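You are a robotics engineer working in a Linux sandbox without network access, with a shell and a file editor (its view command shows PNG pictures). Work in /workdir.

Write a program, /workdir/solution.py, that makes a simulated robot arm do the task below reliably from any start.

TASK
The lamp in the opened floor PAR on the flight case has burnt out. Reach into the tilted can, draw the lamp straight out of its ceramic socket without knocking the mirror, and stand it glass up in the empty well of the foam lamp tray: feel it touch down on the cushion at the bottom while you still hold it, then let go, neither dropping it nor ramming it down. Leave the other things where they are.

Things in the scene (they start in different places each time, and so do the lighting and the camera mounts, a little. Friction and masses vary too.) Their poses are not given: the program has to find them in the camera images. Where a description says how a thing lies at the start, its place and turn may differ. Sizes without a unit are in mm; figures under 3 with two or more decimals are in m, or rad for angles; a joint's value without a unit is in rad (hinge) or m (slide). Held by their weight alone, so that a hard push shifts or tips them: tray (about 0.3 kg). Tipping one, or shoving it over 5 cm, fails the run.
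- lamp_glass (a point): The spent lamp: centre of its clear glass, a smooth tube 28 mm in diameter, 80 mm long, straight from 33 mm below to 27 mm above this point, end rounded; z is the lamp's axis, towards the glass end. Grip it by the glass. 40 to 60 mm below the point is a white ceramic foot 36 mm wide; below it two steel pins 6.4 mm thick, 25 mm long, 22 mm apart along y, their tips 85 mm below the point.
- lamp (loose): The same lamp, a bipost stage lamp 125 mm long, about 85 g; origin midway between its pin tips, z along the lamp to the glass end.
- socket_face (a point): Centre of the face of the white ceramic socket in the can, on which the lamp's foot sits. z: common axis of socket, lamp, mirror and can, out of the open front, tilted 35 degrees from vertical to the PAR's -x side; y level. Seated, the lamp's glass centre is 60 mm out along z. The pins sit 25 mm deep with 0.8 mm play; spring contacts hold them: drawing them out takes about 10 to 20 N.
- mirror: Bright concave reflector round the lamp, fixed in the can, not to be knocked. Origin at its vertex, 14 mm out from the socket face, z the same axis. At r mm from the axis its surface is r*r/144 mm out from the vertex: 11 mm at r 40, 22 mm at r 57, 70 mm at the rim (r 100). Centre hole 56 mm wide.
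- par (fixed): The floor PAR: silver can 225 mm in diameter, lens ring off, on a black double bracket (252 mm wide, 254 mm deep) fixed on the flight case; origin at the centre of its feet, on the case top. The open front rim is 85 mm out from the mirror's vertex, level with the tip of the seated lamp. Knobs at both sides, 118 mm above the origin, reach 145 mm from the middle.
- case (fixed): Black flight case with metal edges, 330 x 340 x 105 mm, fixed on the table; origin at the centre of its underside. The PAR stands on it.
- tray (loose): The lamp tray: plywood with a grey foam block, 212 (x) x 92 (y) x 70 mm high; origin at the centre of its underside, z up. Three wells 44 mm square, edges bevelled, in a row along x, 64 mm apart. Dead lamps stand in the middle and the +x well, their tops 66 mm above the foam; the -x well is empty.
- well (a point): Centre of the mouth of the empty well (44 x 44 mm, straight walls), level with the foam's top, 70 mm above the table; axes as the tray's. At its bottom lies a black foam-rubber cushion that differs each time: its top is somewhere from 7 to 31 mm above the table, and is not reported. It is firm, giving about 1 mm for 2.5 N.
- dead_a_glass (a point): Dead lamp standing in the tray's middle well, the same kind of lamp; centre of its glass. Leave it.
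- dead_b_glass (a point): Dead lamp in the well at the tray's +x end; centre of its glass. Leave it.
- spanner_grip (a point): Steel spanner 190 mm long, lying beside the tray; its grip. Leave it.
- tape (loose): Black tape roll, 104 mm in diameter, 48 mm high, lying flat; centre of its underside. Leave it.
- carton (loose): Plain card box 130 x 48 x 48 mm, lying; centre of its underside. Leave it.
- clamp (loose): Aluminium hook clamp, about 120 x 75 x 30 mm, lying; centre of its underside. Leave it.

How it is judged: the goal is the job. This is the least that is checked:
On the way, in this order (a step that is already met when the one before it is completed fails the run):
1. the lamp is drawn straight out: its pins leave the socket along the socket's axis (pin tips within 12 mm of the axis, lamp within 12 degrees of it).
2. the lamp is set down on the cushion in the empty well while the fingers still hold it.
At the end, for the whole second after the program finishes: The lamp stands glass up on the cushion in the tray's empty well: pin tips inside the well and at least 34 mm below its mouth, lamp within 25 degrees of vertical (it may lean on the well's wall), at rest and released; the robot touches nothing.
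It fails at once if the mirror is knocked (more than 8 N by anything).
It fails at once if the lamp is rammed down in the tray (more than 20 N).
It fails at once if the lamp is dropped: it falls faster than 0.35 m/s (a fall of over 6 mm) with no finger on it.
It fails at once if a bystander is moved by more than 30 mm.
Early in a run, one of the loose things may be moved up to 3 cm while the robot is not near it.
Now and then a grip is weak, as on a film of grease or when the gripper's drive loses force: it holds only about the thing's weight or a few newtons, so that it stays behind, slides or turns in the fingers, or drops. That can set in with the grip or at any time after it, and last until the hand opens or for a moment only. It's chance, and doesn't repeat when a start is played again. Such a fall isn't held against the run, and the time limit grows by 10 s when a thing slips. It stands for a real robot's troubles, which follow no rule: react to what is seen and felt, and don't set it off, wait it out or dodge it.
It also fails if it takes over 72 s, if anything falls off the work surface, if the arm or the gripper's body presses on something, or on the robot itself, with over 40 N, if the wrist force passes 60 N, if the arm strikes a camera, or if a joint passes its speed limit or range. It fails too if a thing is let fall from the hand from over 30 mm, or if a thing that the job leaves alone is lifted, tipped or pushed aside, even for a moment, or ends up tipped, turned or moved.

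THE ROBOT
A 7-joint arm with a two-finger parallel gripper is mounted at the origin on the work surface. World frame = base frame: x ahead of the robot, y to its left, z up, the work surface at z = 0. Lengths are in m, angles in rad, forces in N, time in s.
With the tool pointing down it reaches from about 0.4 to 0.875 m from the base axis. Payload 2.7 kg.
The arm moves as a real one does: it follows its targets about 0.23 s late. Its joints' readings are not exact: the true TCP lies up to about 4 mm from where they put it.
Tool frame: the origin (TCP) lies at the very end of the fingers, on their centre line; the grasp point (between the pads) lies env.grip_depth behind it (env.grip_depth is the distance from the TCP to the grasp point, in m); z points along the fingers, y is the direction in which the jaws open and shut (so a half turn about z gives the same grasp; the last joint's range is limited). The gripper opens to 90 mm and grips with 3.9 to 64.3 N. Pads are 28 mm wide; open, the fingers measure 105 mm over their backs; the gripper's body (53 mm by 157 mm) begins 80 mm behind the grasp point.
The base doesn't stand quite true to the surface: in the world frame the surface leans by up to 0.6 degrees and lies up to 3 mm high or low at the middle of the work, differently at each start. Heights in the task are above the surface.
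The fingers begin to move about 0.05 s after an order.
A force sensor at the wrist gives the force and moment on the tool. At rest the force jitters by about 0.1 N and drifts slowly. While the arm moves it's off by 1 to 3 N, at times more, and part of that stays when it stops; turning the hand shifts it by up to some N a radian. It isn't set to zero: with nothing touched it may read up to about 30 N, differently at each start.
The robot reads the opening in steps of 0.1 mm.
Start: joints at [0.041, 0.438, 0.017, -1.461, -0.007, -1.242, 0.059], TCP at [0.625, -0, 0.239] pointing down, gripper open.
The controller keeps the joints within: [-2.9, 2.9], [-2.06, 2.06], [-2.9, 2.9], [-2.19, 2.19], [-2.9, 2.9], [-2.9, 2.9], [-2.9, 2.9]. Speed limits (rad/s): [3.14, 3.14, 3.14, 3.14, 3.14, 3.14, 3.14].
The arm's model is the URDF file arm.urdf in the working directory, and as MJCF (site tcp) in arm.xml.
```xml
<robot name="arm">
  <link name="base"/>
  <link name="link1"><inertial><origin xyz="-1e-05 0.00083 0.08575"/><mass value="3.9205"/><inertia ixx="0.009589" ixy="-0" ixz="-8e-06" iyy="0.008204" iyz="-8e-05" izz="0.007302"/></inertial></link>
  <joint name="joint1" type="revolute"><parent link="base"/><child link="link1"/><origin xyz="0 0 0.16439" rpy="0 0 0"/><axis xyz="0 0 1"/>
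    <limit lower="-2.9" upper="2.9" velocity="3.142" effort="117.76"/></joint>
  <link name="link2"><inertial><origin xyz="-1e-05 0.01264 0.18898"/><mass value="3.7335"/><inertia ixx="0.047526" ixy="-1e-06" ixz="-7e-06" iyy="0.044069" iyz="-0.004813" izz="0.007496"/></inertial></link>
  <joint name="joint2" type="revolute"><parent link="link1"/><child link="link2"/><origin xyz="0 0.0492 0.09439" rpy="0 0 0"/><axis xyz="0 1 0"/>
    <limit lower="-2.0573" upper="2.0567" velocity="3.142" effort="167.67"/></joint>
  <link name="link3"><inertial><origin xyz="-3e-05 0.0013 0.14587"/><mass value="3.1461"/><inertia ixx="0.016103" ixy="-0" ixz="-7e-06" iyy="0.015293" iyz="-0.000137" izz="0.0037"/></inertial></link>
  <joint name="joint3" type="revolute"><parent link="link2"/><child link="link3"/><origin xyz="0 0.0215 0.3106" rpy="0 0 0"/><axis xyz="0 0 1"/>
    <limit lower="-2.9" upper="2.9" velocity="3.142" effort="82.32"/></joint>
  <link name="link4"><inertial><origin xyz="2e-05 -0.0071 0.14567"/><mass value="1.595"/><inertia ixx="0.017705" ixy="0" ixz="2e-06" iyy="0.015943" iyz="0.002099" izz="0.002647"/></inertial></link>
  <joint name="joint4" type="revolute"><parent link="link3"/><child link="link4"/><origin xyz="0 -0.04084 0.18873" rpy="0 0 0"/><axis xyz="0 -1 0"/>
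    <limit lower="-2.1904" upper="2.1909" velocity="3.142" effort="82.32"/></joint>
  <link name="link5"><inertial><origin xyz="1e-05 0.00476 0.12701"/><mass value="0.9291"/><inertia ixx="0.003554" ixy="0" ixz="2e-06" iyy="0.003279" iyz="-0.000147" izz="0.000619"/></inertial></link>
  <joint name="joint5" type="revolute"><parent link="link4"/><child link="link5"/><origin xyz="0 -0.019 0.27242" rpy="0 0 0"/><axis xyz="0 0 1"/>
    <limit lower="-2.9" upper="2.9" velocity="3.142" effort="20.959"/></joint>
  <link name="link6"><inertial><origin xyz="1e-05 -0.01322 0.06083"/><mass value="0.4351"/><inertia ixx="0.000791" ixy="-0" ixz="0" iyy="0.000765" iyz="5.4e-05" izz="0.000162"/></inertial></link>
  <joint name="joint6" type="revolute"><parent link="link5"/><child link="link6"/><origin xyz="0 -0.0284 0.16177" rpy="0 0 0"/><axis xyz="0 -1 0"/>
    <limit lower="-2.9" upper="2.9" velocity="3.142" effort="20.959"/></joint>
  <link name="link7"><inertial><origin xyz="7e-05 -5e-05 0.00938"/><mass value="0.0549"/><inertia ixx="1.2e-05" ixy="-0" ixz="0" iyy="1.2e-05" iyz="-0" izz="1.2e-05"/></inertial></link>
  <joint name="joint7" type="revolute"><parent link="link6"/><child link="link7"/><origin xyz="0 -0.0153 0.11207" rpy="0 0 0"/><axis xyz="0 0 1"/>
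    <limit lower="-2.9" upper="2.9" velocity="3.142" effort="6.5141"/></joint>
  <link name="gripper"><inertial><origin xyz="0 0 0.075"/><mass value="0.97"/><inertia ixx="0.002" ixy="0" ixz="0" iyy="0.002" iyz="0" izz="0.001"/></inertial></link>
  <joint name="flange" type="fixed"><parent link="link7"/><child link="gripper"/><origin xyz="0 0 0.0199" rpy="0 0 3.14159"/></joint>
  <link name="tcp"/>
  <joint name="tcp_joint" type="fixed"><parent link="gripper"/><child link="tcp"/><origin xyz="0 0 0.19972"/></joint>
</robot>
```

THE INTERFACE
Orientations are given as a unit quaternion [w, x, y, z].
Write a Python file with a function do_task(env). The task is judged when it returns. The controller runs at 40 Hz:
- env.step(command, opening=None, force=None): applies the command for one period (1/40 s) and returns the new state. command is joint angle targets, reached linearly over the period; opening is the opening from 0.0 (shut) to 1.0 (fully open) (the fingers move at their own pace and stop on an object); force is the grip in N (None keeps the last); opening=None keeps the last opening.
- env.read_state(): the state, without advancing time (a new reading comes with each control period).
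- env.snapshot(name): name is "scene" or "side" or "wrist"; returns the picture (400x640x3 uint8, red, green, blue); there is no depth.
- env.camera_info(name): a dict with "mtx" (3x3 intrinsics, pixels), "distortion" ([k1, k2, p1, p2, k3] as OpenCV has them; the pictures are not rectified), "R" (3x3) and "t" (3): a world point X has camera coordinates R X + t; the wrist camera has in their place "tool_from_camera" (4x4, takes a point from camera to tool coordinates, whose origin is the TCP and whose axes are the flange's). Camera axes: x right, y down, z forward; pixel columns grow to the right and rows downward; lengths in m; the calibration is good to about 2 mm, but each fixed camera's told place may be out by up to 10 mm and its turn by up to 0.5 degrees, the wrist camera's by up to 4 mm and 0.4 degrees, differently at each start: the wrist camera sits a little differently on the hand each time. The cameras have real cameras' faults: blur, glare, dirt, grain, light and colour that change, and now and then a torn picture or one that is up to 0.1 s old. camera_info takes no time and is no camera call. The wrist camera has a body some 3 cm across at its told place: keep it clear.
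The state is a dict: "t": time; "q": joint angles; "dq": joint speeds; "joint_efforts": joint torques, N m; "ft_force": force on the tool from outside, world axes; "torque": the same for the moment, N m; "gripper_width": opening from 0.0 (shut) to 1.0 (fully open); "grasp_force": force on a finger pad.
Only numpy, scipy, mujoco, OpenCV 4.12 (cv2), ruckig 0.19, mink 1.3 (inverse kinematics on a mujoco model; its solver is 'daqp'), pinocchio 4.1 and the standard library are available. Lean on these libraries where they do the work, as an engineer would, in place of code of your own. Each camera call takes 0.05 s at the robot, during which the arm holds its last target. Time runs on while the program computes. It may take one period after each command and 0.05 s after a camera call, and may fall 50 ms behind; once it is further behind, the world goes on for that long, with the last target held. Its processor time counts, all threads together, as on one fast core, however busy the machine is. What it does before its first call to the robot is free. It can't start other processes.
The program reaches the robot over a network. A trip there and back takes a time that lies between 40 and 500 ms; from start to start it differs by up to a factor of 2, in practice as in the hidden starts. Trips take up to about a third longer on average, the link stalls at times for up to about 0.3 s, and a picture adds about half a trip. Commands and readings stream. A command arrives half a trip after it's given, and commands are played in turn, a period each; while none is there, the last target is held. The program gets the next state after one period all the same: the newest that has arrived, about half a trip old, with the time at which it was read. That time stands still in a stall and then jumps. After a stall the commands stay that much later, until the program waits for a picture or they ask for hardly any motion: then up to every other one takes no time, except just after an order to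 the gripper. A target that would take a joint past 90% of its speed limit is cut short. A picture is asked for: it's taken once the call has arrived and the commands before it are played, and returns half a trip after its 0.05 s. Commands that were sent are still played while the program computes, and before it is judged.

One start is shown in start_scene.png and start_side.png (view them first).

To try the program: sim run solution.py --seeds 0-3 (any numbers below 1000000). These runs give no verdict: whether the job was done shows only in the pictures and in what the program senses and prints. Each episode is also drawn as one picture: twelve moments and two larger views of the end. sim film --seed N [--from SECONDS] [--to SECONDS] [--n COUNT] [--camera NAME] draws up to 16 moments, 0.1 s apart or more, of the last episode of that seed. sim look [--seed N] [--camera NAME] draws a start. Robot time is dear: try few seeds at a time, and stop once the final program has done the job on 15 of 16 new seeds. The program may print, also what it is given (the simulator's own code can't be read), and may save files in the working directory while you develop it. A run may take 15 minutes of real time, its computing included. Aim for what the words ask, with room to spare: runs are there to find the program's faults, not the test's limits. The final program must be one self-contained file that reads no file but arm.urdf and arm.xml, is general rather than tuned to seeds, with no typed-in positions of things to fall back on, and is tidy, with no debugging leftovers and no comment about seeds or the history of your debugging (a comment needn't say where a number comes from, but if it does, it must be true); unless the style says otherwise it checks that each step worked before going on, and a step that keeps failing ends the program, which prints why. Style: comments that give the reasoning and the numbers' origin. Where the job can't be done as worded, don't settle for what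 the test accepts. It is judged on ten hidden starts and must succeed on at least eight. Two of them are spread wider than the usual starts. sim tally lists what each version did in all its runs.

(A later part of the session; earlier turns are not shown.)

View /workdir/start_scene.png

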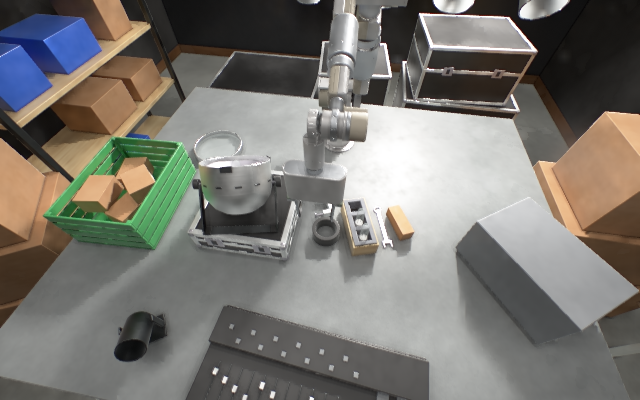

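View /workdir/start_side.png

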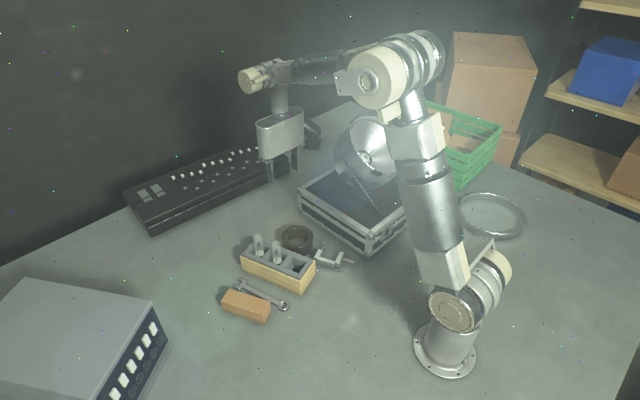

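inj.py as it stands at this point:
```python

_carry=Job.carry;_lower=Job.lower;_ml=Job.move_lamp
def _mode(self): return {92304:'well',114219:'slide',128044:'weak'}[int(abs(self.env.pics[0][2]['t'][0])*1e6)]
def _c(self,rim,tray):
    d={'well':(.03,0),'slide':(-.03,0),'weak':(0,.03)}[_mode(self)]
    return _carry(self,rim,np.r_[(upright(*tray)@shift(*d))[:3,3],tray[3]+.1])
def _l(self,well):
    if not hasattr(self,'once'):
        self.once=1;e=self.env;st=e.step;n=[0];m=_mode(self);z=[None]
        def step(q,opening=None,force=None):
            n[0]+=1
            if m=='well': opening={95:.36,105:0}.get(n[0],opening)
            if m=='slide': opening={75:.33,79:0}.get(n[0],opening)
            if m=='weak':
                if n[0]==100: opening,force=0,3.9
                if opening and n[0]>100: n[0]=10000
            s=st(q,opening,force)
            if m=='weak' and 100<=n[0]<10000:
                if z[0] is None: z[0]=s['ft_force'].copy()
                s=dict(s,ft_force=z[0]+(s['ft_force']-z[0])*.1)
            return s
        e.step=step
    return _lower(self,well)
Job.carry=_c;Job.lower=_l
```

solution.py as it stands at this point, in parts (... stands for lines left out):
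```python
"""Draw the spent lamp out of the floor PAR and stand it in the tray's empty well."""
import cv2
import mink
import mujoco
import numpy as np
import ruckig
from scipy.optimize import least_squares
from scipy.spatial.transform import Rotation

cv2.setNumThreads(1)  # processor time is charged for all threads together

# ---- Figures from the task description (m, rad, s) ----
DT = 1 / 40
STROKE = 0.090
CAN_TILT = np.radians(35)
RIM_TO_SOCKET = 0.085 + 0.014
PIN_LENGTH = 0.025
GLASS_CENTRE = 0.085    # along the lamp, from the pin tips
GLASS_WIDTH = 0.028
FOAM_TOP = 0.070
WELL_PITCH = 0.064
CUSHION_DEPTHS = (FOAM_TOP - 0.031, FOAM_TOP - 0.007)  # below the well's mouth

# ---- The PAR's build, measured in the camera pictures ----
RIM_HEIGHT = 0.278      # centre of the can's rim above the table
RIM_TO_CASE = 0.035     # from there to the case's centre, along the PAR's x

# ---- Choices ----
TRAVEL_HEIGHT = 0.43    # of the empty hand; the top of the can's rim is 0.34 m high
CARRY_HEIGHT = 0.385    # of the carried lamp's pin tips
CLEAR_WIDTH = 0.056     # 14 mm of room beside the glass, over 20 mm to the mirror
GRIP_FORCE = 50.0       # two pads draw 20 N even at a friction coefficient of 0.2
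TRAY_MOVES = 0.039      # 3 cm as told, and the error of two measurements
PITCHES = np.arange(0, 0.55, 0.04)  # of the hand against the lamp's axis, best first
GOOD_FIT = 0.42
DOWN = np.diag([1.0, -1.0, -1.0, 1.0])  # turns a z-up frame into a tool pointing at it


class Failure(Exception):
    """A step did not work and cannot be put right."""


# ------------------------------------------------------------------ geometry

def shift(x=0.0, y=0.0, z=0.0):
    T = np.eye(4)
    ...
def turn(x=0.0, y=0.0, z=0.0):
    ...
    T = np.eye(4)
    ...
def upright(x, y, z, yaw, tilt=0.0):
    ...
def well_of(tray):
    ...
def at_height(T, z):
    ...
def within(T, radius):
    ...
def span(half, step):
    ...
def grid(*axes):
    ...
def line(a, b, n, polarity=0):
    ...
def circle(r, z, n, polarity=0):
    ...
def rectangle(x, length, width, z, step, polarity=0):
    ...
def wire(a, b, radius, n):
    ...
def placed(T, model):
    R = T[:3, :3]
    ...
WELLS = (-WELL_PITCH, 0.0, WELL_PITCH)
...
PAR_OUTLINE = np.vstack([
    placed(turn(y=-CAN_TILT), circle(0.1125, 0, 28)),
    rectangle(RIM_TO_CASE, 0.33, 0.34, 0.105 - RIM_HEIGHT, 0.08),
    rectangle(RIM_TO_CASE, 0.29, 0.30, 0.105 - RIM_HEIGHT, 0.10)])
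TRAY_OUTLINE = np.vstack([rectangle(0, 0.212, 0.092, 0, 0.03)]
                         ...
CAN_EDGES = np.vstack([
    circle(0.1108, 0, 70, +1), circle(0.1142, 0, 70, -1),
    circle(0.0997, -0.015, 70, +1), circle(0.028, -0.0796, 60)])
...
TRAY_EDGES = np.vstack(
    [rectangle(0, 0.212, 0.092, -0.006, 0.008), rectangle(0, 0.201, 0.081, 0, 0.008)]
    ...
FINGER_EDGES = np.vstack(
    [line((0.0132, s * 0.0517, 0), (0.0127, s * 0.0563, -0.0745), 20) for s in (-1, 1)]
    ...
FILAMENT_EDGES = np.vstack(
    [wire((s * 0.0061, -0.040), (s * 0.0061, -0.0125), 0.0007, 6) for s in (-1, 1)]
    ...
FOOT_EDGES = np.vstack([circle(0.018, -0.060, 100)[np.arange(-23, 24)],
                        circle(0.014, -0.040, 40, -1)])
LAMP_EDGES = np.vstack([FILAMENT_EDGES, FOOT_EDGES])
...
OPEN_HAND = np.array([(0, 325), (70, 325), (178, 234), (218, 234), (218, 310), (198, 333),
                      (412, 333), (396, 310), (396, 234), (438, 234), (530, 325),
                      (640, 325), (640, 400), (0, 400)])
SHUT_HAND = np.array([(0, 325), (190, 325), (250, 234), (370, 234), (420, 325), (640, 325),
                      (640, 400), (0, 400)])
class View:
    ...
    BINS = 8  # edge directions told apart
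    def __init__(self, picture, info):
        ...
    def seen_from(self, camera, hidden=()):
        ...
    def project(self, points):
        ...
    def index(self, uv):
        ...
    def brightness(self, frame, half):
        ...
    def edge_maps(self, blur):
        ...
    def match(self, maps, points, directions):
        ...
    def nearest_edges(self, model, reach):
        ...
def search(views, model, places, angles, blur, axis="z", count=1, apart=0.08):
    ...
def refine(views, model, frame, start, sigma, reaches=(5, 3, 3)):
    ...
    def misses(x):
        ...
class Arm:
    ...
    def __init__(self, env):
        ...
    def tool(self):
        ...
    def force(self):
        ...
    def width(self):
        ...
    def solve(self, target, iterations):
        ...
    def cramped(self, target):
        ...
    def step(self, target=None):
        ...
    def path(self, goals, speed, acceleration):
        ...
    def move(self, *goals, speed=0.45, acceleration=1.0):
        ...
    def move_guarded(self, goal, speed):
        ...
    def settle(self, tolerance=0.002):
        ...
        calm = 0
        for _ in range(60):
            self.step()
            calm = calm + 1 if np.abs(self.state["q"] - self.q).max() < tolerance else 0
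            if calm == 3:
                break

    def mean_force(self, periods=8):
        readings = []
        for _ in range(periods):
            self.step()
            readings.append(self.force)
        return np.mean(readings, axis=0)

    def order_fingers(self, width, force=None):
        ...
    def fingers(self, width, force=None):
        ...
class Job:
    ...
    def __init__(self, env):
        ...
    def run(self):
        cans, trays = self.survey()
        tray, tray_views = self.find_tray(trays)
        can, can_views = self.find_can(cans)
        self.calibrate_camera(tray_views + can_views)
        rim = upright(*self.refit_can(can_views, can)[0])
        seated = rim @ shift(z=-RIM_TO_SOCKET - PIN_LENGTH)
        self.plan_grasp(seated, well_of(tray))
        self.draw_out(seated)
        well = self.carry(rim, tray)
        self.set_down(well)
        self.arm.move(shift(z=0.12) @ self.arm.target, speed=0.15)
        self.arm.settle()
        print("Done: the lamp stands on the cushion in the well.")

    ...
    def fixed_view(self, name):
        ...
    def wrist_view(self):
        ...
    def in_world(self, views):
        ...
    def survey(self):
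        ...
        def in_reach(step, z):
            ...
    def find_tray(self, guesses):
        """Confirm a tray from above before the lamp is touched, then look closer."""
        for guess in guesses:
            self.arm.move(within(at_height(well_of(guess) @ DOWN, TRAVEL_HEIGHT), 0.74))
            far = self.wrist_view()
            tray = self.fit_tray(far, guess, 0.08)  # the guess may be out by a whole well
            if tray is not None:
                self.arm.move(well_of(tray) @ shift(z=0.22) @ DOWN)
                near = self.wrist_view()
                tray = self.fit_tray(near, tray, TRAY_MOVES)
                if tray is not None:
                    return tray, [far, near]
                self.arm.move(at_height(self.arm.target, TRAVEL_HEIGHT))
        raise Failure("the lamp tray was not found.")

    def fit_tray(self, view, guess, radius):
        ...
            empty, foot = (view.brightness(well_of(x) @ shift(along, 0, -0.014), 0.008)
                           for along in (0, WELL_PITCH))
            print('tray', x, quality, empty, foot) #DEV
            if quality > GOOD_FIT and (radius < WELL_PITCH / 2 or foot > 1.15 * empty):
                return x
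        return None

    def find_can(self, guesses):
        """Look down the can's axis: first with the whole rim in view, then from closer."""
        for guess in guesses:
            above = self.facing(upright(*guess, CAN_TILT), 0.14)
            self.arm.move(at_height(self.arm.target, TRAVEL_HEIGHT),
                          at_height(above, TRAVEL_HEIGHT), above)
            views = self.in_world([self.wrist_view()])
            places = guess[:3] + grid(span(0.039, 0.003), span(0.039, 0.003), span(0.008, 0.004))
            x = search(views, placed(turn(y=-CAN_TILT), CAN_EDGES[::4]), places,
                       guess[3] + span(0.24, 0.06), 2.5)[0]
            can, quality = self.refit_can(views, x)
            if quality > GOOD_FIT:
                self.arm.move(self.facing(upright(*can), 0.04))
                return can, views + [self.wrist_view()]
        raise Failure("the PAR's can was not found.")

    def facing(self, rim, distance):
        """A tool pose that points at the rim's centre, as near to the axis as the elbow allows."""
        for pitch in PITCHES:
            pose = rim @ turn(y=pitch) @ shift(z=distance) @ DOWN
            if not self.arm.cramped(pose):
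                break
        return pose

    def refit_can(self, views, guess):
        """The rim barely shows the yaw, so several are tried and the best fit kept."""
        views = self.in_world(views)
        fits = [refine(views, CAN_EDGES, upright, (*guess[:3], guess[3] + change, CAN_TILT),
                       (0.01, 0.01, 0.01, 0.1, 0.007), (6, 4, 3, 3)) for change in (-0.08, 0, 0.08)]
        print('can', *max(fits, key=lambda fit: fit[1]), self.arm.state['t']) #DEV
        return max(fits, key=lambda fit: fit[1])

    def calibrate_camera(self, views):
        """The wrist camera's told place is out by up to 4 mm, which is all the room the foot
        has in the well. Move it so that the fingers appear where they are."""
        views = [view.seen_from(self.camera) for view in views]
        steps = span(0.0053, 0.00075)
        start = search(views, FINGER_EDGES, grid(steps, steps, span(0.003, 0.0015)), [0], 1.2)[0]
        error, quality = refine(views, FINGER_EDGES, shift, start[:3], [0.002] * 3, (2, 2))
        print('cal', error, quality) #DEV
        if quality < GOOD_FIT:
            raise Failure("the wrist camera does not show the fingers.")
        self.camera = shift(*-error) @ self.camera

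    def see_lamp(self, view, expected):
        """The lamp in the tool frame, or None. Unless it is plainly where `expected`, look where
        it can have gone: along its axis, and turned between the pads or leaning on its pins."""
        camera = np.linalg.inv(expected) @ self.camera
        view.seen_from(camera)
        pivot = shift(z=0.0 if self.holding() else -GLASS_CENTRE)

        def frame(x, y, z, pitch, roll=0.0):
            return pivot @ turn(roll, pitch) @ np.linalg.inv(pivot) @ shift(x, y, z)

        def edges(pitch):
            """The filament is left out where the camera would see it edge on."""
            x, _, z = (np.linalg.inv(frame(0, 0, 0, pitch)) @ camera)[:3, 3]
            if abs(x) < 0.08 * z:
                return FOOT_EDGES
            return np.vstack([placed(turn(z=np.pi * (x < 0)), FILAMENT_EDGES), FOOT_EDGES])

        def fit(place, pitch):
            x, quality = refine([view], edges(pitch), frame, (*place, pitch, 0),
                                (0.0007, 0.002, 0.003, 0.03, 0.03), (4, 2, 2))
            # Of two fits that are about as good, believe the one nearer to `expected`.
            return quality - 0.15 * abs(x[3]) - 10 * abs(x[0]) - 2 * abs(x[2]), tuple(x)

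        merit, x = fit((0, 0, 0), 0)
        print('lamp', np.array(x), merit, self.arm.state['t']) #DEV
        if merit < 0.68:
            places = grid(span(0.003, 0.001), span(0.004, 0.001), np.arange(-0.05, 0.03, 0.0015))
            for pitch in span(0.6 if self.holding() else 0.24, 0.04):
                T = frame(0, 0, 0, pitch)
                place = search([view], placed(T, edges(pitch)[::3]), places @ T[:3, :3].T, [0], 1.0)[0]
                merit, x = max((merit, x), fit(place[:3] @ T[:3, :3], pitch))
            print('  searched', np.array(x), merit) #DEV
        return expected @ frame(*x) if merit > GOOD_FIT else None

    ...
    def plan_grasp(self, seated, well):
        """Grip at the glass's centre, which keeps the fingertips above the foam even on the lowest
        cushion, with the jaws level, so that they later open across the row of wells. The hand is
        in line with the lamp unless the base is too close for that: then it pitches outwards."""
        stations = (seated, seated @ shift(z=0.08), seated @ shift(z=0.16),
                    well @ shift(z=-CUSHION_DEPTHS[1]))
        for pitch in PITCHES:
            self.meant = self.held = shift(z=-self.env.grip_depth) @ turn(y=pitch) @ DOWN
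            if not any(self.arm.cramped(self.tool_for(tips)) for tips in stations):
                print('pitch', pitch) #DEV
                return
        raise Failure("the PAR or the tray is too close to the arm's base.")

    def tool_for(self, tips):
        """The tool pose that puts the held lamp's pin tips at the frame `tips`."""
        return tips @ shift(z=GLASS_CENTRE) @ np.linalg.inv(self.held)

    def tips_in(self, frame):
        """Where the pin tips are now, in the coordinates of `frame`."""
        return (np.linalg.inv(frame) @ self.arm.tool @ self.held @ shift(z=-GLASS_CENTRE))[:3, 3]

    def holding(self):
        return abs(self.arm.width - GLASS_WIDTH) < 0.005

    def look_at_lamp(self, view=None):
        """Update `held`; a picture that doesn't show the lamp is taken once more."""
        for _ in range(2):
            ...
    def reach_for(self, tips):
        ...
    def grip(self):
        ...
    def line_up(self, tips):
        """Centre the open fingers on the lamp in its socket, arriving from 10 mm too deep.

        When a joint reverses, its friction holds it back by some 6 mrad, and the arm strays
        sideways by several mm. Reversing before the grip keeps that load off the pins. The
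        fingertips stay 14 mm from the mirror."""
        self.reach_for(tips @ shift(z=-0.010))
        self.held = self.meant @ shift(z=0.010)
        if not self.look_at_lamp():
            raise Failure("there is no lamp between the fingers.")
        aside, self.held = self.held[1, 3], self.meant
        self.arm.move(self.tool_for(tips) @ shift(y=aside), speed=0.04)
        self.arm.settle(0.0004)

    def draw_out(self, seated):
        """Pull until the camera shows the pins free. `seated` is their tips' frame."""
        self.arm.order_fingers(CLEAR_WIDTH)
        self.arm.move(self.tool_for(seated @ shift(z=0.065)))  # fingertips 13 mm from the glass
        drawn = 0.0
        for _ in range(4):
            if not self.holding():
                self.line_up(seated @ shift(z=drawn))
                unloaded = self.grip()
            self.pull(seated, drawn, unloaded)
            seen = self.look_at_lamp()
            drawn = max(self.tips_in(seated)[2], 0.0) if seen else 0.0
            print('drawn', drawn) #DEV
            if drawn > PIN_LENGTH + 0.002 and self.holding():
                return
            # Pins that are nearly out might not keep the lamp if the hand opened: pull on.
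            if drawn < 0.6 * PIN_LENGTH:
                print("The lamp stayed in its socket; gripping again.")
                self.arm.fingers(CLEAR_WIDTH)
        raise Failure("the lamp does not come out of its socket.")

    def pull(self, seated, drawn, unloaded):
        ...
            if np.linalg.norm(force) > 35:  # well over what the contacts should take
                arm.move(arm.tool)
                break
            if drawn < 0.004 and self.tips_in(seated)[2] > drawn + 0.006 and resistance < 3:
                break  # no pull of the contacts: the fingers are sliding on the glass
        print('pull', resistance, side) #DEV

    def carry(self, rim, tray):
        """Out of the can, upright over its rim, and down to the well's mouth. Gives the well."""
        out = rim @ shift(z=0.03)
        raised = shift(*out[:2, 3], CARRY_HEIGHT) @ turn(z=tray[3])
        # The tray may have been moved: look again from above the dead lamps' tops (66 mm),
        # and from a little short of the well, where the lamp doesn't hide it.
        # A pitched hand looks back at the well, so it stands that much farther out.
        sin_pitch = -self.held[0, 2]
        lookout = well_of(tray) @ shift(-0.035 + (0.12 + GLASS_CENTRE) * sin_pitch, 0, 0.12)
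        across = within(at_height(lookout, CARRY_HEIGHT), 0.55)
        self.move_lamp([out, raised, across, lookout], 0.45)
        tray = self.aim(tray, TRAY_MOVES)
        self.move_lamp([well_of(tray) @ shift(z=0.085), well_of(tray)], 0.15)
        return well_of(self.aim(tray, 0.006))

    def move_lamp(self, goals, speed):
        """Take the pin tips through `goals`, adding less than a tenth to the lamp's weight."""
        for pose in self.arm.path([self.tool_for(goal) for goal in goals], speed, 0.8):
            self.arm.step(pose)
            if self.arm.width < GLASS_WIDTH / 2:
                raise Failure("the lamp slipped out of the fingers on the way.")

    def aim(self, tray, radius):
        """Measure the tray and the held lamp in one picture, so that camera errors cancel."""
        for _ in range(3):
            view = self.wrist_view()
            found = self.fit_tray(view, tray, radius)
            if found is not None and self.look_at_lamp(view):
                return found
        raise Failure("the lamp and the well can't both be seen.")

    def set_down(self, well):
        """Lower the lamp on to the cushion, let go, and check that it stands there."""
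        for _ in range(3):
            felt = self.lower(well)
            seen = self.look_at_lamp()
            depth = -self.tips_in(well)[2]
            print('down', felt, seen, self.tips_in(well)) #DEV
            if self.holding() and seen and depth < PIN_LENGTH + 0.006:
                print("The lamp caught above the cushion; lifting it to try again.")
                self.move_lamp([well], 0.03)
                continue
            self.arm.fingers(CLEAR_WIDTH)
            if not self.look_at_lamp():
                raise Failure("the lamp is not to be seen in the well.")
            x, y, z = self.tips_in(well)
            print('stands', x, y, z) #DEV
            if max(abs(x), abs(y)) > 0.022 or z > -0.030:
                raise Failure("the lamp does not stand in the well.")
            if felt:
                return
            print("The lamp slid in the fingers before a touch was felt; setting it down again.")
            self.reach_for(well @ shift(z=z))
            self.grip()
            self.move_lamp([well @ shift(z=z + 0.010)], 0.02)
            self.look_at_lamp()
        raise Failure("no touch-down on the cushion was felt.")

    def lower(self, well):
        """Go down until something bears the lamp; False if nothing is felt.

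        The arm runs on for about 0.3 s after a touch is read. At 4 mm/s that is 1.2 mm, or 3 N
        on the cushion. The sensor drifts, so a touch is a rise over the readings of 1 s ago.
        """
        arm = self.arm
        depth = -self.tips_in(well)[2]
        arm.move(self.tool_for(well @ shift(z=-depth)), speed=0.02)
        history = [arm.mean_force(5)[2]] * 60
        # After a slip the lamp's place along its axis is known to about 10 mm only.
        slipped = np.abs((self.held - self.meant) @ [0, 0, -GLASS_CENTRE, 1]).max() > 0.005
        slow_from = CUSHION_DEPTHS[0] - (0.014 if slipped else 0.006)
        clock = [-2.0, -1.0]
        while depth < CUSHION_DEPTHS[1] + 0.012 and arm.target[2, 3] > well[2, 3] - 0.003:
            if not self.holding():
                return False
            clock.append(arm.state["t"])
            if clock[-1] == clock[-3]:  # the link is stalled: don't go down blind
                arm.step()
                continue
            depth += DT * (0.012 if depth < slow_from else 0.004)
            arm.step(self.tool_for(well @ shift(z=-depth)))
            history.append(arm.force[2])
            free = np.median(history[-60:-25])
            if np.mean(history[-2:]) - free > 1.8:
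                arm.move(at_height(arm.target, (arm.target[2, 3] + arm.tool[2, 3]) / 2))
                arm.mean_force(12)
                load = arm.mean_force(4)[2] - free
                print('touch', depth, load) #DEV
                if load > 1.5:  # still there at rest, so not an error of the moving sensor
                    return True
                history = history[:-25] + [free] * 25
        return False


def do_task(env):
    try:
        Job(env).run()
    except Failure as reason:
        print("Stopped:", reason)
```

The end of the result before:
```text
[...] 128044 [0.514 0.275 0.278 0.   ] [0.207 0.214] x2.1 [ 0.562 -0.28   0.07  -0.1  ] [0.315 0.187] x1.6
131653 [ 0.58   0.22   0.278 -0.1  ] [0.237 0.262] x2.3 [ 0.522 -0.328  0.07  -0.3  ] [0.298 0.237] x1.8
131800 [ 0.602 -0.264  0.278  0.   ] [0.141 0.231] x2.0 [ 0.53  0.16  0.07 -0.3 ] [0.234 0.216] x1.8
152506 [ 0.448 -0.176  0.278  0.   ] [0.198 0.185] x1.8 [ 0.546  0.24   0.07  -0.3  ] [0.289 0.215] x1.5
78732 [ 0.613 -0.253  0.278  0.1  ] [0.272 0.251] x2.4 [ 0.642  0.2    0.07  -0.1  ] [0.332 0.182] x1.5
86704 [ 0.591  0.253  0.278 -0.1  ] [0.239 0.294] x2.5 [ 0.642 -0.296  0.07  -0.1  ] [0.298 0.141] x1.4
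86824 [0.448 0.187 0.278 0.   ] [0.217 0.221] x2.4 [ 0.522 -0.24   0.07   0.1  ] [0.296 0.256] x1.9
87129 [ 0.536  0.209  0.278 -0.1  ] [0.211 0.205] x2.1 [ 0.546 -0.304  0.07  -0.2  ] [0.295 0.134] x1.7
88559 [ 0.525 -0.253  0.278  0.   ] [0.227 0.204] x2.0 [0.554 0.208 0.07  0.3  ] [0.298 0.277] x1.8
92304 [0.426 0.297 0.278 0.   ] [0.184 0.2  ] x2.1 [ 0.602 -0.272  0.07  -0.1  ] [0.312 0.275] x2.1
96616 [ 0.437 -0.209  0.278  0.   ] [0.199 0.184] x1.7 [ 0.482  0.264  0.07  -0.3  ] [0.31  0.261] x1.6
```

```bash
cd /workdir; cp solution.py solution_dbg.py; sed -i '/#DEV$/d' solution.py; python3 - <<'E'
s=open('solution.py').read()
def rep(a,b):
    global s
    assert s.count(a)==1,(s.count(a),a)
    s=s.replace(a,b)
def cut(a,b,new):
    global s
    i=s.index(a);j=s.index(b,i);s=s[:i]+new+s[j:]
rep('''empty well."""
import cv2''','''empty well.

1. The fixed cameras give rough places of the can and the tray.
2. The wrist camera confirms and measures both, and is itself corrected on the fingers.
3. The lamp is gripped by its glass and pulled along the socket's axis.
4. Above the tray, the well and the lamp in the fingers are measured again.
5. The lamp is lowered until the wrist feels the cushion, and only then let go.

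Lengths are in m, angles in rad, forces in N.
"""
import cv2''')
rep(' (m, rad, s) ----',' ----')
cut('# ---- Choices ----','DOWN =','''# ---- Choices ----
TRAVEL_HEIGHT = 0.43    # of the empty hand; the top of the can's rim is 0.34 m high
CARRY_HEIGHT = 0.385    # of the carried lamp's pin tips
CLEAR_WIDTH = 0.056     # opening that leaves 14 mm of room on each side of the glass
GRIP_FORCE = 50.0       # two pads draw 20 N even at a friction coefficient of 0.2
GRIP_RISE = 0.005       # above the glass's centre: fingertips 15 mm over the foam at the least
PITCHES = np.arange(0, 0.55, 0.04)  # of the hand against the lamp's axis, best first
TRAY_MOVES = 0.039      # 3 cm as told, plus the error of two measurements
GOOD_FIT = 0.42         # share of edges matched: right fits reach 0.5 to 0.9, wrong ones about 0.3

''')
rep('''        can, can_views = self.find_can(cans)
        self.calibrate_camera(tray_views + can_views)
        rim = upright(*self.refit_can(can_views, can)[0])
''','''        rim = upright(*self.find_can(cans, tray_views))
''')
rep('''        for guess in guesses:
            self.arm.move(within(''','''        for guess in guesses[:1] + guesses:  # the best guess may meet a bad picture: try it twice
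            self.arm.move(within(''')
cut('    def find_can(','    def facing(','''    def find_can(self, guesses, earlier_views):
        """Look down the can's axis: first with the whole rim in view, then from closer."""
        for guess in guesses[:1] + guesses:
            above = self.facing(upright(*guess, CAN_TILT), 0.14)
            self.arm.move(at_height(self.arm.target, TRAVEL_HEIGHT),
                          at_height(above, TRAVEL_HEIGHT), above)
            views = self.in_world([self.wrist_view()])
            places = guess[:3] + grid(span(0.039, 0.003), span(0.039, 0.003), span(0.008, 0.004))
            can = search(views, placed(turn(y=-CAN_TILT), CAN_EDGES[::4]), places,
                         guess[3] + span(0.3, 0.06), 2.5)[0]
            can, quality = self.fit_can(views, can)
            if quality < GOOD_FIT:
                continue
            self.arm.move(self.facing(upright(*can), 0.04))
            views.append(self.wrist_view())
            self.calibrate_camera(earlier_views + views)
            can, quality = self.fit_can(views, can)
            if quality > GOOD_FIT:
                return can
        raise Failure("the PAR's can was not found.")

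''')
rep('def refit_can','def fit_can')
rep('''where they are."""''','''where they are. Pictures with
        different backgrounds are used together, as only the fingers' edges recur in all."""''')
rep('shift(z=0.0 if self.holding()','shift(z=GRIP_RISE if self.holding()')
cut('''        """Grip at the glass's centre''','        stations =','''        """Grip from the glass end with the jaws level, so that they later open across the row of
        wells, away from the dead lamps. The hand is in line with the lamp unless that brings the
        wrist too close to the base: then it pitches outwards about the line between the pads."""
''')
rep('''            self.meant = self.held = shift(z=-self.env.grip_depth) @ turn(y=pitch) @ DOWN
''','''            self.meant = self.held = (shift(z=-self.env.grip_depth) @ turn(y=pitch)
                                      @ DOWN @ shift(z=-GRIP_RISE))
''')
rep('''sideways by several mm. Reversing before the grip keeps that load off the pins. The
        fingertips stay 14 mm from the mirror."""''','''sideways by several mm. Reversing before the grip keeps most of that load off the pins.
        The fingertips stay over 12 mm from the mirror."""''')
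rep('# fingertips 13 mm from the glass','# fingertips short of the glass')
rep('''            if drawn > PIN_LENGTH + 0.002 and self.holding():
                return
''','''            if drawn > PIN_LENGTH + 0.002 and self.holding():
                print(f"The lamp is out, its pins {1000 * (drawn - PIN_LENGTH):.0f} mm clear.")
                return
''')
cut('    def carry(self','def do_task','''    def carry(self, rim, tray):
        """Out of the can, upright over its rim, and down to the well's mouth. Gives the well."""
        out = rim @ shift(z=0.03)
        raised = shift(*out[:2, 3], CARRY_HEIGHT) @ turn(z=tray[3])
        # The tray may have been moved: look again from above the dead lamps' tops (66 mm),
        # and from a little short of the well, where the lamp doesn't hide it. A pitched hand
        # looks back at the well, so it stands that much farther out.
        sin_pitch = -self.held[0, 2]
        lookout = well_of(tray) @ shift(-0.035 + (0.12 + GLASS_CENTRE) * sin_pitch, 0, 0.12)
        across = within(at_height(lookout, CARRY_HEIGHT), 0.55)
        self.move_lamp([out, raised, across, lookout], 0.45)
        tray = self.aim(tray, TRAY_MOVES)
        if not self.holding():
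            raise Failure("the lamp slipped out of the fingers on the way to the tray.")
        self.move_lamp([well_of(tray) @ shift(z=0.085), well_of(tray)], 0.15)
        return well_of(self.aim(tray, 0.006))

    def move_lamp(self, goals, speed):
        """Take the pin tips through `goals`, gently (0.08 g) in case the grip is weak."""
        self.arm.move(*map(self.tool_for, goals), speed=speed, acceleration=0.8)

    def aim(self, tray, radius):
        """Measure the tray and the held lamp in one picture, so that camera errors cancel."""
        for _ in range(3):
            view = self.wrist_view()
            found = self.fit_tray(view, tray, radius)
            if found is not None and (not self.holding() or self.look_at_lamp(view)):
                return found
        raise Failure("the lamp and the well can't both be seen.")

    def set_down(self, well):
        """Lower the lamp on to the cushion, let go, and check that it stands there."""
        for _ in range(3):
            felt = self.lower(well)
            # The foot reaches the mouth when the pins are in; the cushion is 14 mm or more deeper.
            if self.holding() and self.look_at_lamp() and self.depth(well) < PIN_LENGTH + 0.006:
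                print("The lamp caught above the cushion; lifting it to try again.")
                self.move_lamp([well], 0.03)
                continue
            lost = not self.holding()
            self.release()
            if lost:  # it has fallen into the well: go down to where it should stand
                self.reach_for(well @ shift(z=-np.mean(CUSHION_DEPTHS)))
            if not self.look_at_lamp():
                raise Failure("the lamp is not to be seen in the well.")
            x, y, z = self.tips_in(well)
            if max(abs(x), abs(y)) > 0.022 or z > -PIN_LENGTH - 0.003:
                raise Failure("the lamp does not stand in the well.")
            if felt and not lost:
                lean = np.degrees(np.arccos(min(1.0, (self.arm.tool @ self.held)[2, 2])))
                print(f"Let go: pin tips {-1000 * z:.0f} mm deep, leaning {lean:.0f} degrees.")
                return
            print("The lamp slid in the fingers before a touch was felt; setting it down again.")
            self.reach_for(well @ shift(z=z))
            self.grip()
            self.move_lamp([well @ shift(z=z + 0.010)], 0.02)
            self.look_at_lamp()
        raise Failure("no touch-down on the cushion was felt.")

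    def lower(self, well):
        """Go down until something bears the lamp; False if nothing is felt.

        The arm runs on for about 0.3 s after a touch is read. At 4 mm/s that is 1.2 mm, or 3 N
        on the cushion. The sensor drifts, so a touch is a rise over the readings of 1 s ago:
        1.8 N, twice the lamp's weight."""
        arm = self.arm
        arm.settle()
        depth = self.depth(well)
        arm.move(self.tool_for(well @ shift(z=-depth)), speed=0.02)
        # After a slip the lamp's place along its axis is known to about 10 mm only.
        slipped = np.abs((self.held - self.meant) @ [0, 0, -GLASS_CENTRE, 1]).max() > 0.005
        slow_from = CUSHION_DEPTHS[0] - (0.014 if slipped else 0.006)
        # The lower corner of the fingertips must stay above the foam, or they couldn't open.
        room = arm.target[2, 3] - 0.014 * abs(arm.target[2, 0]) - well[2, 3] - 0.002
        deepest = min(CUSHION_DEPTHS[1] + 0.012, depth + room)
        history, clock = [arm.mean_force(5)[2]] * 60, []
        while depth < deepest and self.holding():
            clock.append(arm.state["t"])
            if clock[-3:].count(clock[-1]) == 3:  # the link is stalled: don't go down blind
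                arm.step()
                continue
            depth += DT * (0.012 if depth < slow_from else 0.004)
            arm.step(self.tool_for(well @ shift(z=-depth)))
            history.append(arm.force[2])
            free = np.median(history[-60:-25])
            if np.mean(history[-2:]) - free > 1.8:
                # Take back half of the lead the command has on the arm, and let it come to rest.
                arm.move(at_height(arm.target, (arm.target[2, 3] + arm.tool[2, 3]) / 2))
                arm.wait(0.3)
                load = arm.mean_force(4)[2] - free
                if load > 1.5:  # still there, so not an error of the moving sensor
                    print(f"Touch of {load:.1f} N, {1000 * self.depth(well):.0f} mm deep.")
                    return True
                history[-25:] = [free] * 25
        return False

    def release(self):
        """At the least grip the glass slides at about 4 N, which lets a pressed cushion rise
        slowly instead of flicking the lamp up."""
        self.arm.order_fingers(0, 3.9)
        self.arm.wait(0.2)
        self.arm.fingers(CLEAR_WIDTH)


''')
rep('''    def holding(self):''','''    def depth(self, well):
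        return -self.tips_in(well)[2]

    def holding(self):''')
rep('''    def mean_force(self, periods=8):''','''    def wait(self, seconds):
        for _ in range(round(seconds / DT)):
            self.step()

    def mean_force(self, periods):''')
open('solution.py','w').write(s)
i=open('inj.py').read()
i=i.replace("{95:.36,105:0}","{4:.36,16:0}").replace("{75:.33,79:0}","{70:.33,74:0}")
open('inj.py','w').write(i)
E
cat solution.py rec.py inj.py > devi.py; sim run devi.py --seeds 6-8 | cut -c1-170; awk 'length>100' solution.py; sed -n '285,640p' solution.py
```

```text
seed 6: ran (43.71 s, 5.53 s of it while the program computed)
  peaks (forces smoothed over 0.04 s; joint_speed as a share of its limit): {'wrist_N': 7.59, 'joint_speed': 0.52}
  printed:
    The lamp is out, its pins 11 mm clear.
    The lamp slid in the fingers before a touch was felt; setting it down again.
    Touch of 1.7 N, 37 mm deep.
    Stopped: the lamp does not stand in the well.
    data/r_92304.pkl
seed 7: ran (37.98 s, 4.02 s of it while the program computed)
  peaks (forces smoothed over 0.04 s; joint_speed as a share of its limit): {'wrist_N': 7.19, 'joint_speed': 0.52}
  printed:
    The lamp is out, its pins 5 mm clear.
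    Touch of 8.0 N, 15 mm deep.
    Let go: pin tips 47 mm deep, leaning 1 degrees.
    Done: the lamp stands on the cushion in the well.
    data/r_114219.pkl
seed 8: ran (59.3 s, 6.06 s of it while the program computed)
  peaks (forces smoothed over 0.04 s; joint_speed as a share of its limit): {'wrist_N': 10.32, 'joint_speed': 0.48}
  printed:
    The lamp is out, its pins 11 mm clear.
    The lamp slid in the fingers before a touch was felt; setting it down again.
    Touch of 3.6 N, 50 mm deep.
    Let go: pin tips 45 mm deep, leaning 9 degrees.
    Done: the lamp stands on the cushion in the well.
    data/r_128044.pkl
seed 6 drawn, picture: /workdir/pics/film_41_6.png
seed 7 drawn, picture: /workdir/pics/film_41_7.png
seed 8 drawn, picture: /workdir/pics/film_41_8.png
3 run
                [cv2.GaussianBlur(e, (0, 0), blur) - 0.7 * cv2.blur(e, (21, 21)) for e in self._edges])
            x, quality = refine(views, TRAY_EDGES, upright, x, (0.005, 0.005, 0.003, 0.05), (3, 2, 2))
                place = search([view], placed(T, edges(pitch)[::3]), places @ T[:3, :3].T, [0], 1.0)[0]
        found.append(np.r_[places[j], angles[i]])
        scores[:, np.linalg.norm(places - places[j], axis=1) < apart] = -np.inf
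    return found


def refine(views, model, frame, start, sigma, reaches=(5, 3, 3)):
    """Fit the parameters of frame(*x) to the nearest edges, `sigma` being how far they may
    be expected to lie from `start`. Also gives the share of the visible model points that
    end within a pixel of an edge."""
    start, sigma = np.array(start, float), np.array(sigma, float)

    def misses(x):
        points = placed(frame(*x), model)[:, :3]
        return np.concatenate([((view.project(points) - edge) * normal).sum(1)[found]
                               for view, (edge, normal, found, _) in zip(views, edges)])

    x = start
    for reach in reaches:
        edges = [view.nearest_edges(placed(frame(*x), model), reach) for view in views]
        for _ in range(2):
            weight = 0.5 / np.hypot(1, 3 * misses(x) / reach)  # Cauchy: stray edges count little
            x = least_squares(lambda p: np.r_[weight * misses(p), (p - start) / sigma],
                              x, x_scale=sigma, max_nfev=3).x
    visible = sum(e[3].sum() for e in edges)
    return x, (np.abs(misses(x)) < 1).sum() / max(visible, len(model) / 4)


# ----------------------------------------------------------------------- arm

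class Arm:
    """Cartesian motion and sensing. `target` is the commanded tool pose."""

    def __init__(self, env):
        model = mujoco.MjModel.from_xml_path("arm.xml")
        model.joint("joint3").range = -0.7, 0.7  # the elbow must never swing down to the PAR
        self.kinematics = mink.Configuration(model)
        self.reach = mink.FrameTask("tcp", "site", position_cost=1.0, orientation_cost=0.3)
        # The spare degree of freedom keeps the elbow up (joint 3 near zero).
        self.posture = mink.PostureTask(model, cost=[0, 0, 4e-3, 0, 1e-3, 0, 0])
        self.posture.set_target(np.zeros(7))
        self.limits = [mink.ConfigurationLimit(model, min_distance_from_limits=0.04)]
        self.env = env
        self.state = env.read_state()
        self.q = np.array(self.state["q"])
        self.target = self.tool

    @property
    def tool(self):
        """The measured tool pose."""
        self.kinematics.update(np.array(self.state["q"]))
        return self.kinematics.get_transform_frame_to_world("tcp", "site").as_matrix()

    @property
    def force(self):
        return np.array(self.state["ft_force"])

    @property
    def width(self):
        return self.state["gripper_width"] * STROKE

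    def solve(self, target, iterations):
        """Joint angles for a tool pose, found from the present ones."""
        self.kinematics.update(self.q)
        self.reach.set_target(mink.SE3.from_matrix(target))
        for _ in range(iterations):
            change = mink.solve_ik(self.kinematics, [self.reach, self.posture], 1.0, "daqp",
                                   damping=1e-4, limits=self.limits)
            self.kinematics.integrate_inplace(change, 0.2 / max(0.2, np.abs(change).max()))
        return self.kinematics.q.copy()

    def cramped(self, target):
        """Whether the pose folds the elbow to within 0.09 rad of its stop (2.19)."""
        return abs(self.solve(target, 20)[3]) > 2.10

    def step(self, target=None):
        """One control period towards `target`, or more if a joint would pass 2 rad/s."""
        previous = self.q
        if target is not None:
            self.q, self.target = self.solve(target, 2), target
            if np.linalg.norm(self.reach.compute_error(self.kinematics)[:3]) > 0.02:
                raise Failure("a pose on the way is out of the arm's reach.")
        periods = 1 + int(np.abs(self.q - previous).max() / (2.0 * DT))
        for q in np.linspace(previous, self.q, periods + 1)[1:]:
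            self.state = self.env.step(q)

    def path(self, goals, speed, acceleration):
        """Jerk-limited poses along straight legs through `goals`; 1 rad counts as 0.25 m.
        Each leg starts 0.4 s before the last one ends, which rounds a corner by about 1 cm."""
        start = previous = self.target
        legs, begin, end = [], 0.0, 0.0
        for goal in goals:
            offset = goal[:3, 3] - previous[:3, 3]
            rotation = Rotation.from_matrix(previous[:3, :3].T @ goal[:3, :3]).as_rotvec()
            length = max(np.linalg.norm(offset), 0.25 * np.linalg.norm(rotation), 1e-5)
            order, profile = ruckig.InputParameter(1), ruckig.Trajectory(1)
            order.current_position, order.target_position = [0.0], [length]
            order.max_velocity, order.max_acceleration = [speed], [acceleration]
            order.max_jerk = [8 * acceleration]
            ruckig.Ruckig(1).calculate(order, profile)
            legs.append((begin, profile, offset / length, rotation / length))
            end = max(end, begin + profile.duration)
            begin, previous = max(begin, end - 0.4), goal
        for t in np.arange(DT, end + DT, DT):
            pose = start
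            for begin, profile, offset, rotation in legs:
                done = profile.at_time(np.clip(t - begin, 0, profile.duration))[0][0]
                pose = shift(*done * offset) @ pose @ turn(*done * rotation)
            yield pose

    def move(self, *goals, speed=0.45, acceleration=1.0):
        for pose in self.path(goals, speed, acceleration):
            self.step(pose)

    def move_guarded(self, goal, speed):
        """A slow move that goes back and gives False if it meets anything. The 5 N lie
        above the sensor's error in motion."""
        start, zero = self.target, self.mean_force(3)
        for pose in self.path([goal], speed, 0.4):
            self.step(pose)
            if np.linalg.norm(self.force - zero) > 5.0:
                self.move(start, speed=speed)
                return False
        return True

    def settle(self, tolerance=0.002):
        """Wait, at most 1.5 s, until the readings show the arm has caught up."""
        calm = 0
        for _ in range(60):
            self.step()
            calm = calm + 1 if np.abs(self.state["q"] - self.q).max() < tolerance else 0
            if calm == 3:
                break

    def wait(self, seconds):
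        for _ in range(round(seconds / DT)):
            self.step()

    def mean_force(self, periods):
        readings = []
        for _ in range(periods):
            self.step()
            readings.append(self.force)
        return np.mean(readings, axis=0)

    def order_fingers(self, width, force=None):
        self.state = self.env.step(self.q, opening=width / STROKE, force=force)

    def fingers(self, width, force=None):
        """Order an opening and wait until the fingers have stood still for 0.15 s. The
        readings' own clock is used, so that a stalled link doesn't pass for a stop."""
        self.order_fingers(width, force)
        last, since = self.width, self.state["t"] + 0.5  # the order has to get there first
        while self.state["t"] < since + 0.15:
            self.step()
            if abs(self.width - last) > 0.0003:
                last, since = self.width, self.state["t"]


# ----------------------------------------------------------------------- job

class Job:
    """The steps of the task. A tray is (x, y, z, yaw) of the middle of its foam's top, a can
    (x, y, z, yaw, tilt) of its rim; a lamp's frame is at the centre of its glass."""

    def __init__(self, env):
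        self.env = env
        self.arm = Arm(env)
        self.camera = np.array(env.camera_info("wrist")["tool_from_camera"], float)
        self.meant = self.held = None  # the lamp in the tool frame, as planned and as last seen

    def run(self):
        cans, trays = self.survey()
        tray, tray_views = self.find_tray(trays)
        rim = upright(*self.find_can(cans, tray_views))
        seated = rim @ shift(z=-RIM_TO_SOCKET - PIN_LENGTH)
        self.plan_grasp(seated, well_of(tray))
        self.draw_out(seated)
        well = self.carry(rim, tray)
        self.set_down(well)
        self.arm.move(shift(z=0.12) @ self.arm.target, speed=0.15)
        self.arm.settle()
        print("Done: the lamp stands on the cushion in the well.")

    # ---- looking

    def fixed_view(self, name):
        info = self.env.camera_info(name)
        camera_from_world = shift(*info["t"])
        camera_from_world[:3, :3] = info["R"]
        return View(self.env.snapshot(name), info).seen_from(np.linalg.inv(camera_from_world))

    def wrist_view(self):
        """Taken at rest, so that a late or torn picture still shows the true pose."""
        self.arm.settle()
        picture = self.env.snapshot("wrist")
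        self.arm.step()
        view = View(picture, self.env.camera_info("wrist"))
        view.tool = self.arm.tool
        return view

    def in_world(self, views):
        """Place wrist views in the world, blanking out the hand and what it holds."""
        hidden = [OPEN_HAND]
        if self.held is not None:
            body = np.vstack([circle(0.021, z, 12) for z in (-0.06, 0.02)])
            outline = views[0].seen_from(self.camera).project(placed(self.held, body)[:, :3])
            hidden = [SHUT_HAND, cv2.convexHull(outline.astype(np.int32))]
        return [view.seen_from(view.tool @ self.camera, hidden) for view in views]

    def survey(self):
        """Likely cans and trays, best first and good to 1 or 2 cm, from the fixed cameras."""
        self.arm.move(at_height(self.arm.target, TRAVEL_HEIGHT + 0.07))  # out of their way
        self.arm.settle()
        views = [self.fixed_view(name) for name in ("scene", "side")]

        def in_reach(step, z):
            places = grid(np.arange(0.25, 0.92, step), span(0.62, step), [z])
            radius = np.hypot(*places[:, :2].T)
            return places[(radius > 0.38) & (radius < 0.94)]

        cans = search(views, PAR_OUTLINE, in_reach(0.011, RIM_HEIGHT), span(1.0, 0.1), 2.0, count=3)
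        places = in_reach(0.008, FOAM_TOP)
        case = (upright(*cans[0]) @ shift(RIM_TO_CASE))[:2, 3]
        places = places[np.linalg.norm(places[:, :2] - case, axis=1) > 0.22]  # not on the case
        return cans, search(views, TRAY_OUTLINE, places, span(1.2, 0.1), 1.3, count=4)

    def find_tray(self, guesses):
        """Confirm a tray from above before the lamp is touched, then look closer."""
        for guess in guesses[:1] + guesses:  # the best guess may meet a bad picture: try it twice
            self.arm.move(within(at_height(well_of(guess) @ DOWN, TRAVEL_HEIGHT), 0.74))
            far = self.wrist_view()
            tray = self.fit_tray(far, guess, 0.08)  # the guess may be out by a whole well
            if tray is not None:
                self.arm.move(well_of(tray) @ shift(z=0.22) @ DOWN)
                near = self.wrist_view()
                tray = self.fit_tray(near, tray, TRAY_MOVES)
                if tray is not None:
                    return tray, [far, near]
                self.arm.move(at_height(self.arm.target, TRAVEL_HEIGHT))
        raise Failure("the lamp tray was not found.")

    def fit_tray(self, view, guess, radius):
        """The tray within `radius` of `guess`, or None. The row of wells also fits when shifted
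        by one, so a search that could slip so far must end on a dark well beside a white foot."""
        views = self.in_world([view])
        offsets = grid(span(radius, 0.003), span(radius, 0.003), [0])
        places = guess[:3] + offsets[np.linalg.norm(offsets, axis=1) <= radius]
        yaws = guess[3] + span(min(0.32, 10 * radius), 0.04)
        for x in search(views, TRAY_EDGES[::4], places, yaws, 2.0, count=2, apart=0.04):
            close = x[:3] + grid(span(0.004, 0.001), span(0.004, 0.001), [0])
            x = search(views, TRAY_EDGES, close, x[3] + span(0.03, 0.01), 1.0)[0]
            x, quality = refine(views, TRAY_EDGES, upright, x, (0.005, 0.005, 0.003, 0.05), (3, 2, 2))
            empty, foot = (view.brightness(well_of(x) @ shift(along, 0, -0.014), 0.008)
                           for along in (0, WELL_PITCH))
            if quality > GOOD_FIT and (radius < WELL_PITCH / 2 or foot > 1.15 * empty):
                return x
        return None

    def find_can(self, guesses, earlier_views):
        """Look down the can's axis: first with the whole rim in view, then from closer."""
        for guess in guesses[:1] + guesses:
            above = self.facing(upright(*guess, CAN_TILT), 0.14)
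            self.arm.move(at_height(self.arm.target, TRAVEL_HEIGHT),
                          at_height(above, TRAVEL_HEIGHT), above)
            views = self.in_world([self.wrist_view()])
            places = guess[:3] + grid(span(0.039, 0.003), span(0.039, 0.003), span(0.008, 0.004))
            can = search(views, placed(turn(y=-CAN_TILT), CAN_EDGES[::4]), places,
                         guess[3] + span(0.3, 0.06), 2.5)[0]
            can, quality = self.fit_can(views, can)
            if quality < GOOD_FIT:
                continue
            self.arm.move(self.facing(upright(*can), 0.04))
            views.append(self.wrist_view())
            self.calibrate_camera(earlier_views + views)
            can, quality = self.fit_can(views, can)
            if quality > GOOD_FIT:
                return can
        raise Failure("the PAR's can was not found.")

    def facing(self, rim, distance):
        """A tool pose that points at the rim's centre, as near to the axis as the elbow allows."""
        for pitch in PITCHES:
            pose = rim @ turn(y=pitch) @ shift(z=distance) @ DOWN
            if not self.arm.cramped(pose):
                break
        return pose

    def fit_can(self, views, guess):
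        """The rim barely shows the yaw, so several are tried and the best fit kept."""
        views = self.in_world(views)
        fits = [refine(views, CAN_EDGES, upright, (*guess[:3], guess[3] + change, CAN_TILT),
                       (0.01, 0.01, 0.01, 0.1, 0.007), (6, 4, 3, 3)) for change in (-0.08, 0, 0.08)]
        return max(fits, key=lambda fit: fit[1])

    def calibrate_camera(self, views):
        """The wrist camera's told place is out by up to 4 mm, which is all the room the foot
        has in the well. Move it so that the fingers appear where they are. Pictures with
        different backgrounds are used together, as only the fingers' edges recur in all."""
        views = [view.seen_from(self.camera) for view in views]
        steps = span(0.0053, 0.00075)
        start = search(views, FINGER_EDGES, grid(steps, steps, span(0.003, 0.0015)), [0], 1.2)[0]
        error, quality = refine(views, FINGER_EDGES, shift, start[:3], [0.002] * 3, (2, 2))
        if quality < GOOD_FIT:
            raise Failure("the wrist camera does not show the fingers.")
        self.camera = shift(*-error) @ self.camera

    def see_lamp(self, view, expected):
        """The lamp in the tool frame, or None. Unless it is plainly where `expected`, look where
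        it can have gone: along its axis, and turned between the pads or leaning on its pins."""
        camera = np.linalg.inv(expected) @ self.camera
        view.seen_from(camera)
        pivot = shift(z=GRIP_RISE if self.holding() else -GLASS_CENTRE)

        def frame(x, y, z, pitch, roll=0.0):
            return pivot @ turn(roll, pitch) @ np.linalg.inv(pivot) @ shift(x, y, z)

        def edges(pitch):
            """The filament is left out where the camera would see it edge on."""
            x, _, z = (np.linalg.inv(frame(0, 0, 0, pitch)) @ camera)[:3, 3]
            if abs(x) < 0.08 * z:
                return FOOT_EDGES
            return np.vstack([placed(turn(z=np.pi * (x < 0)), FILAMENT_EDGES), FOOT_EDGES])

        def fit(place, pitch):
            x, quality = refine([view], edges(pitch), frame, (*place, pitch, 0),
                                (0.0007, 0.002, 0.003, 0.03, 0.03), (4, 2, 2))
            # Of two fits that are about as good, believe the one nearer to `expected`.
            return quality - 0.15 * abs(x[3]) - 10 * abs(x[0]) - 2 * abs(x[2]), tuple(x)

        merit, x = fit((0, 0, 0), 0)
        if merit < 0.68:
            places = grid(span(0.003, 0.001), span(0.004, 0.001), np.arange(-0.05, 0.03, 0.0015))
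            for pitch in span(0.6 if self.holding() else 0.24, 0.04):
                T = frame(0, 0, 0, pitch)
                place = search([view], placed(T, edges(pitch)[::3]), places @ T[:3, :3].T, [0], 1.0)[0]
                merit, x = max((merit, x), fit(place[:3] @ T[:3, :3], pitch))
        return expected @ frame(*x) if merit > GOOD_FIT else None

    # ---- handling

    def plan_grasp(self, seated, well):
        """Grip from the glass end with the jaws level, so that they later open across the row of
        wells, away from the dead lamps. The hand is in line with the lamp unless that brings the
        wrist too close to the base: then it pitches outwards about the line between the pads."""
        stations = (seated, seated @ shift(z=0.08), seated @ shift(z=0.16),
                    well @ shift(z=-CUSHION_DEPTHS[1]))
        for pitch in PITCHES:
            self.meant = self.held = (shift(z=-self.env.grip_depth) @ turn(y=pitch)
                                      @ DOWN @ shift(z=-GRIP_RISE))
            if not any(self.arm.cramped(self.tool_for(tips)) for tips in stations):
                return
        raise Failure("the PAR or the tray is too close to the arm's base.")

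    def tool_for(self, tips):
        """The tool pose that puts the held lamp's pin tips at the frame `tips`."""
        return tips @ shift(z=GLASS_CENTRE) @ np.linalg.inv(self.held)
```

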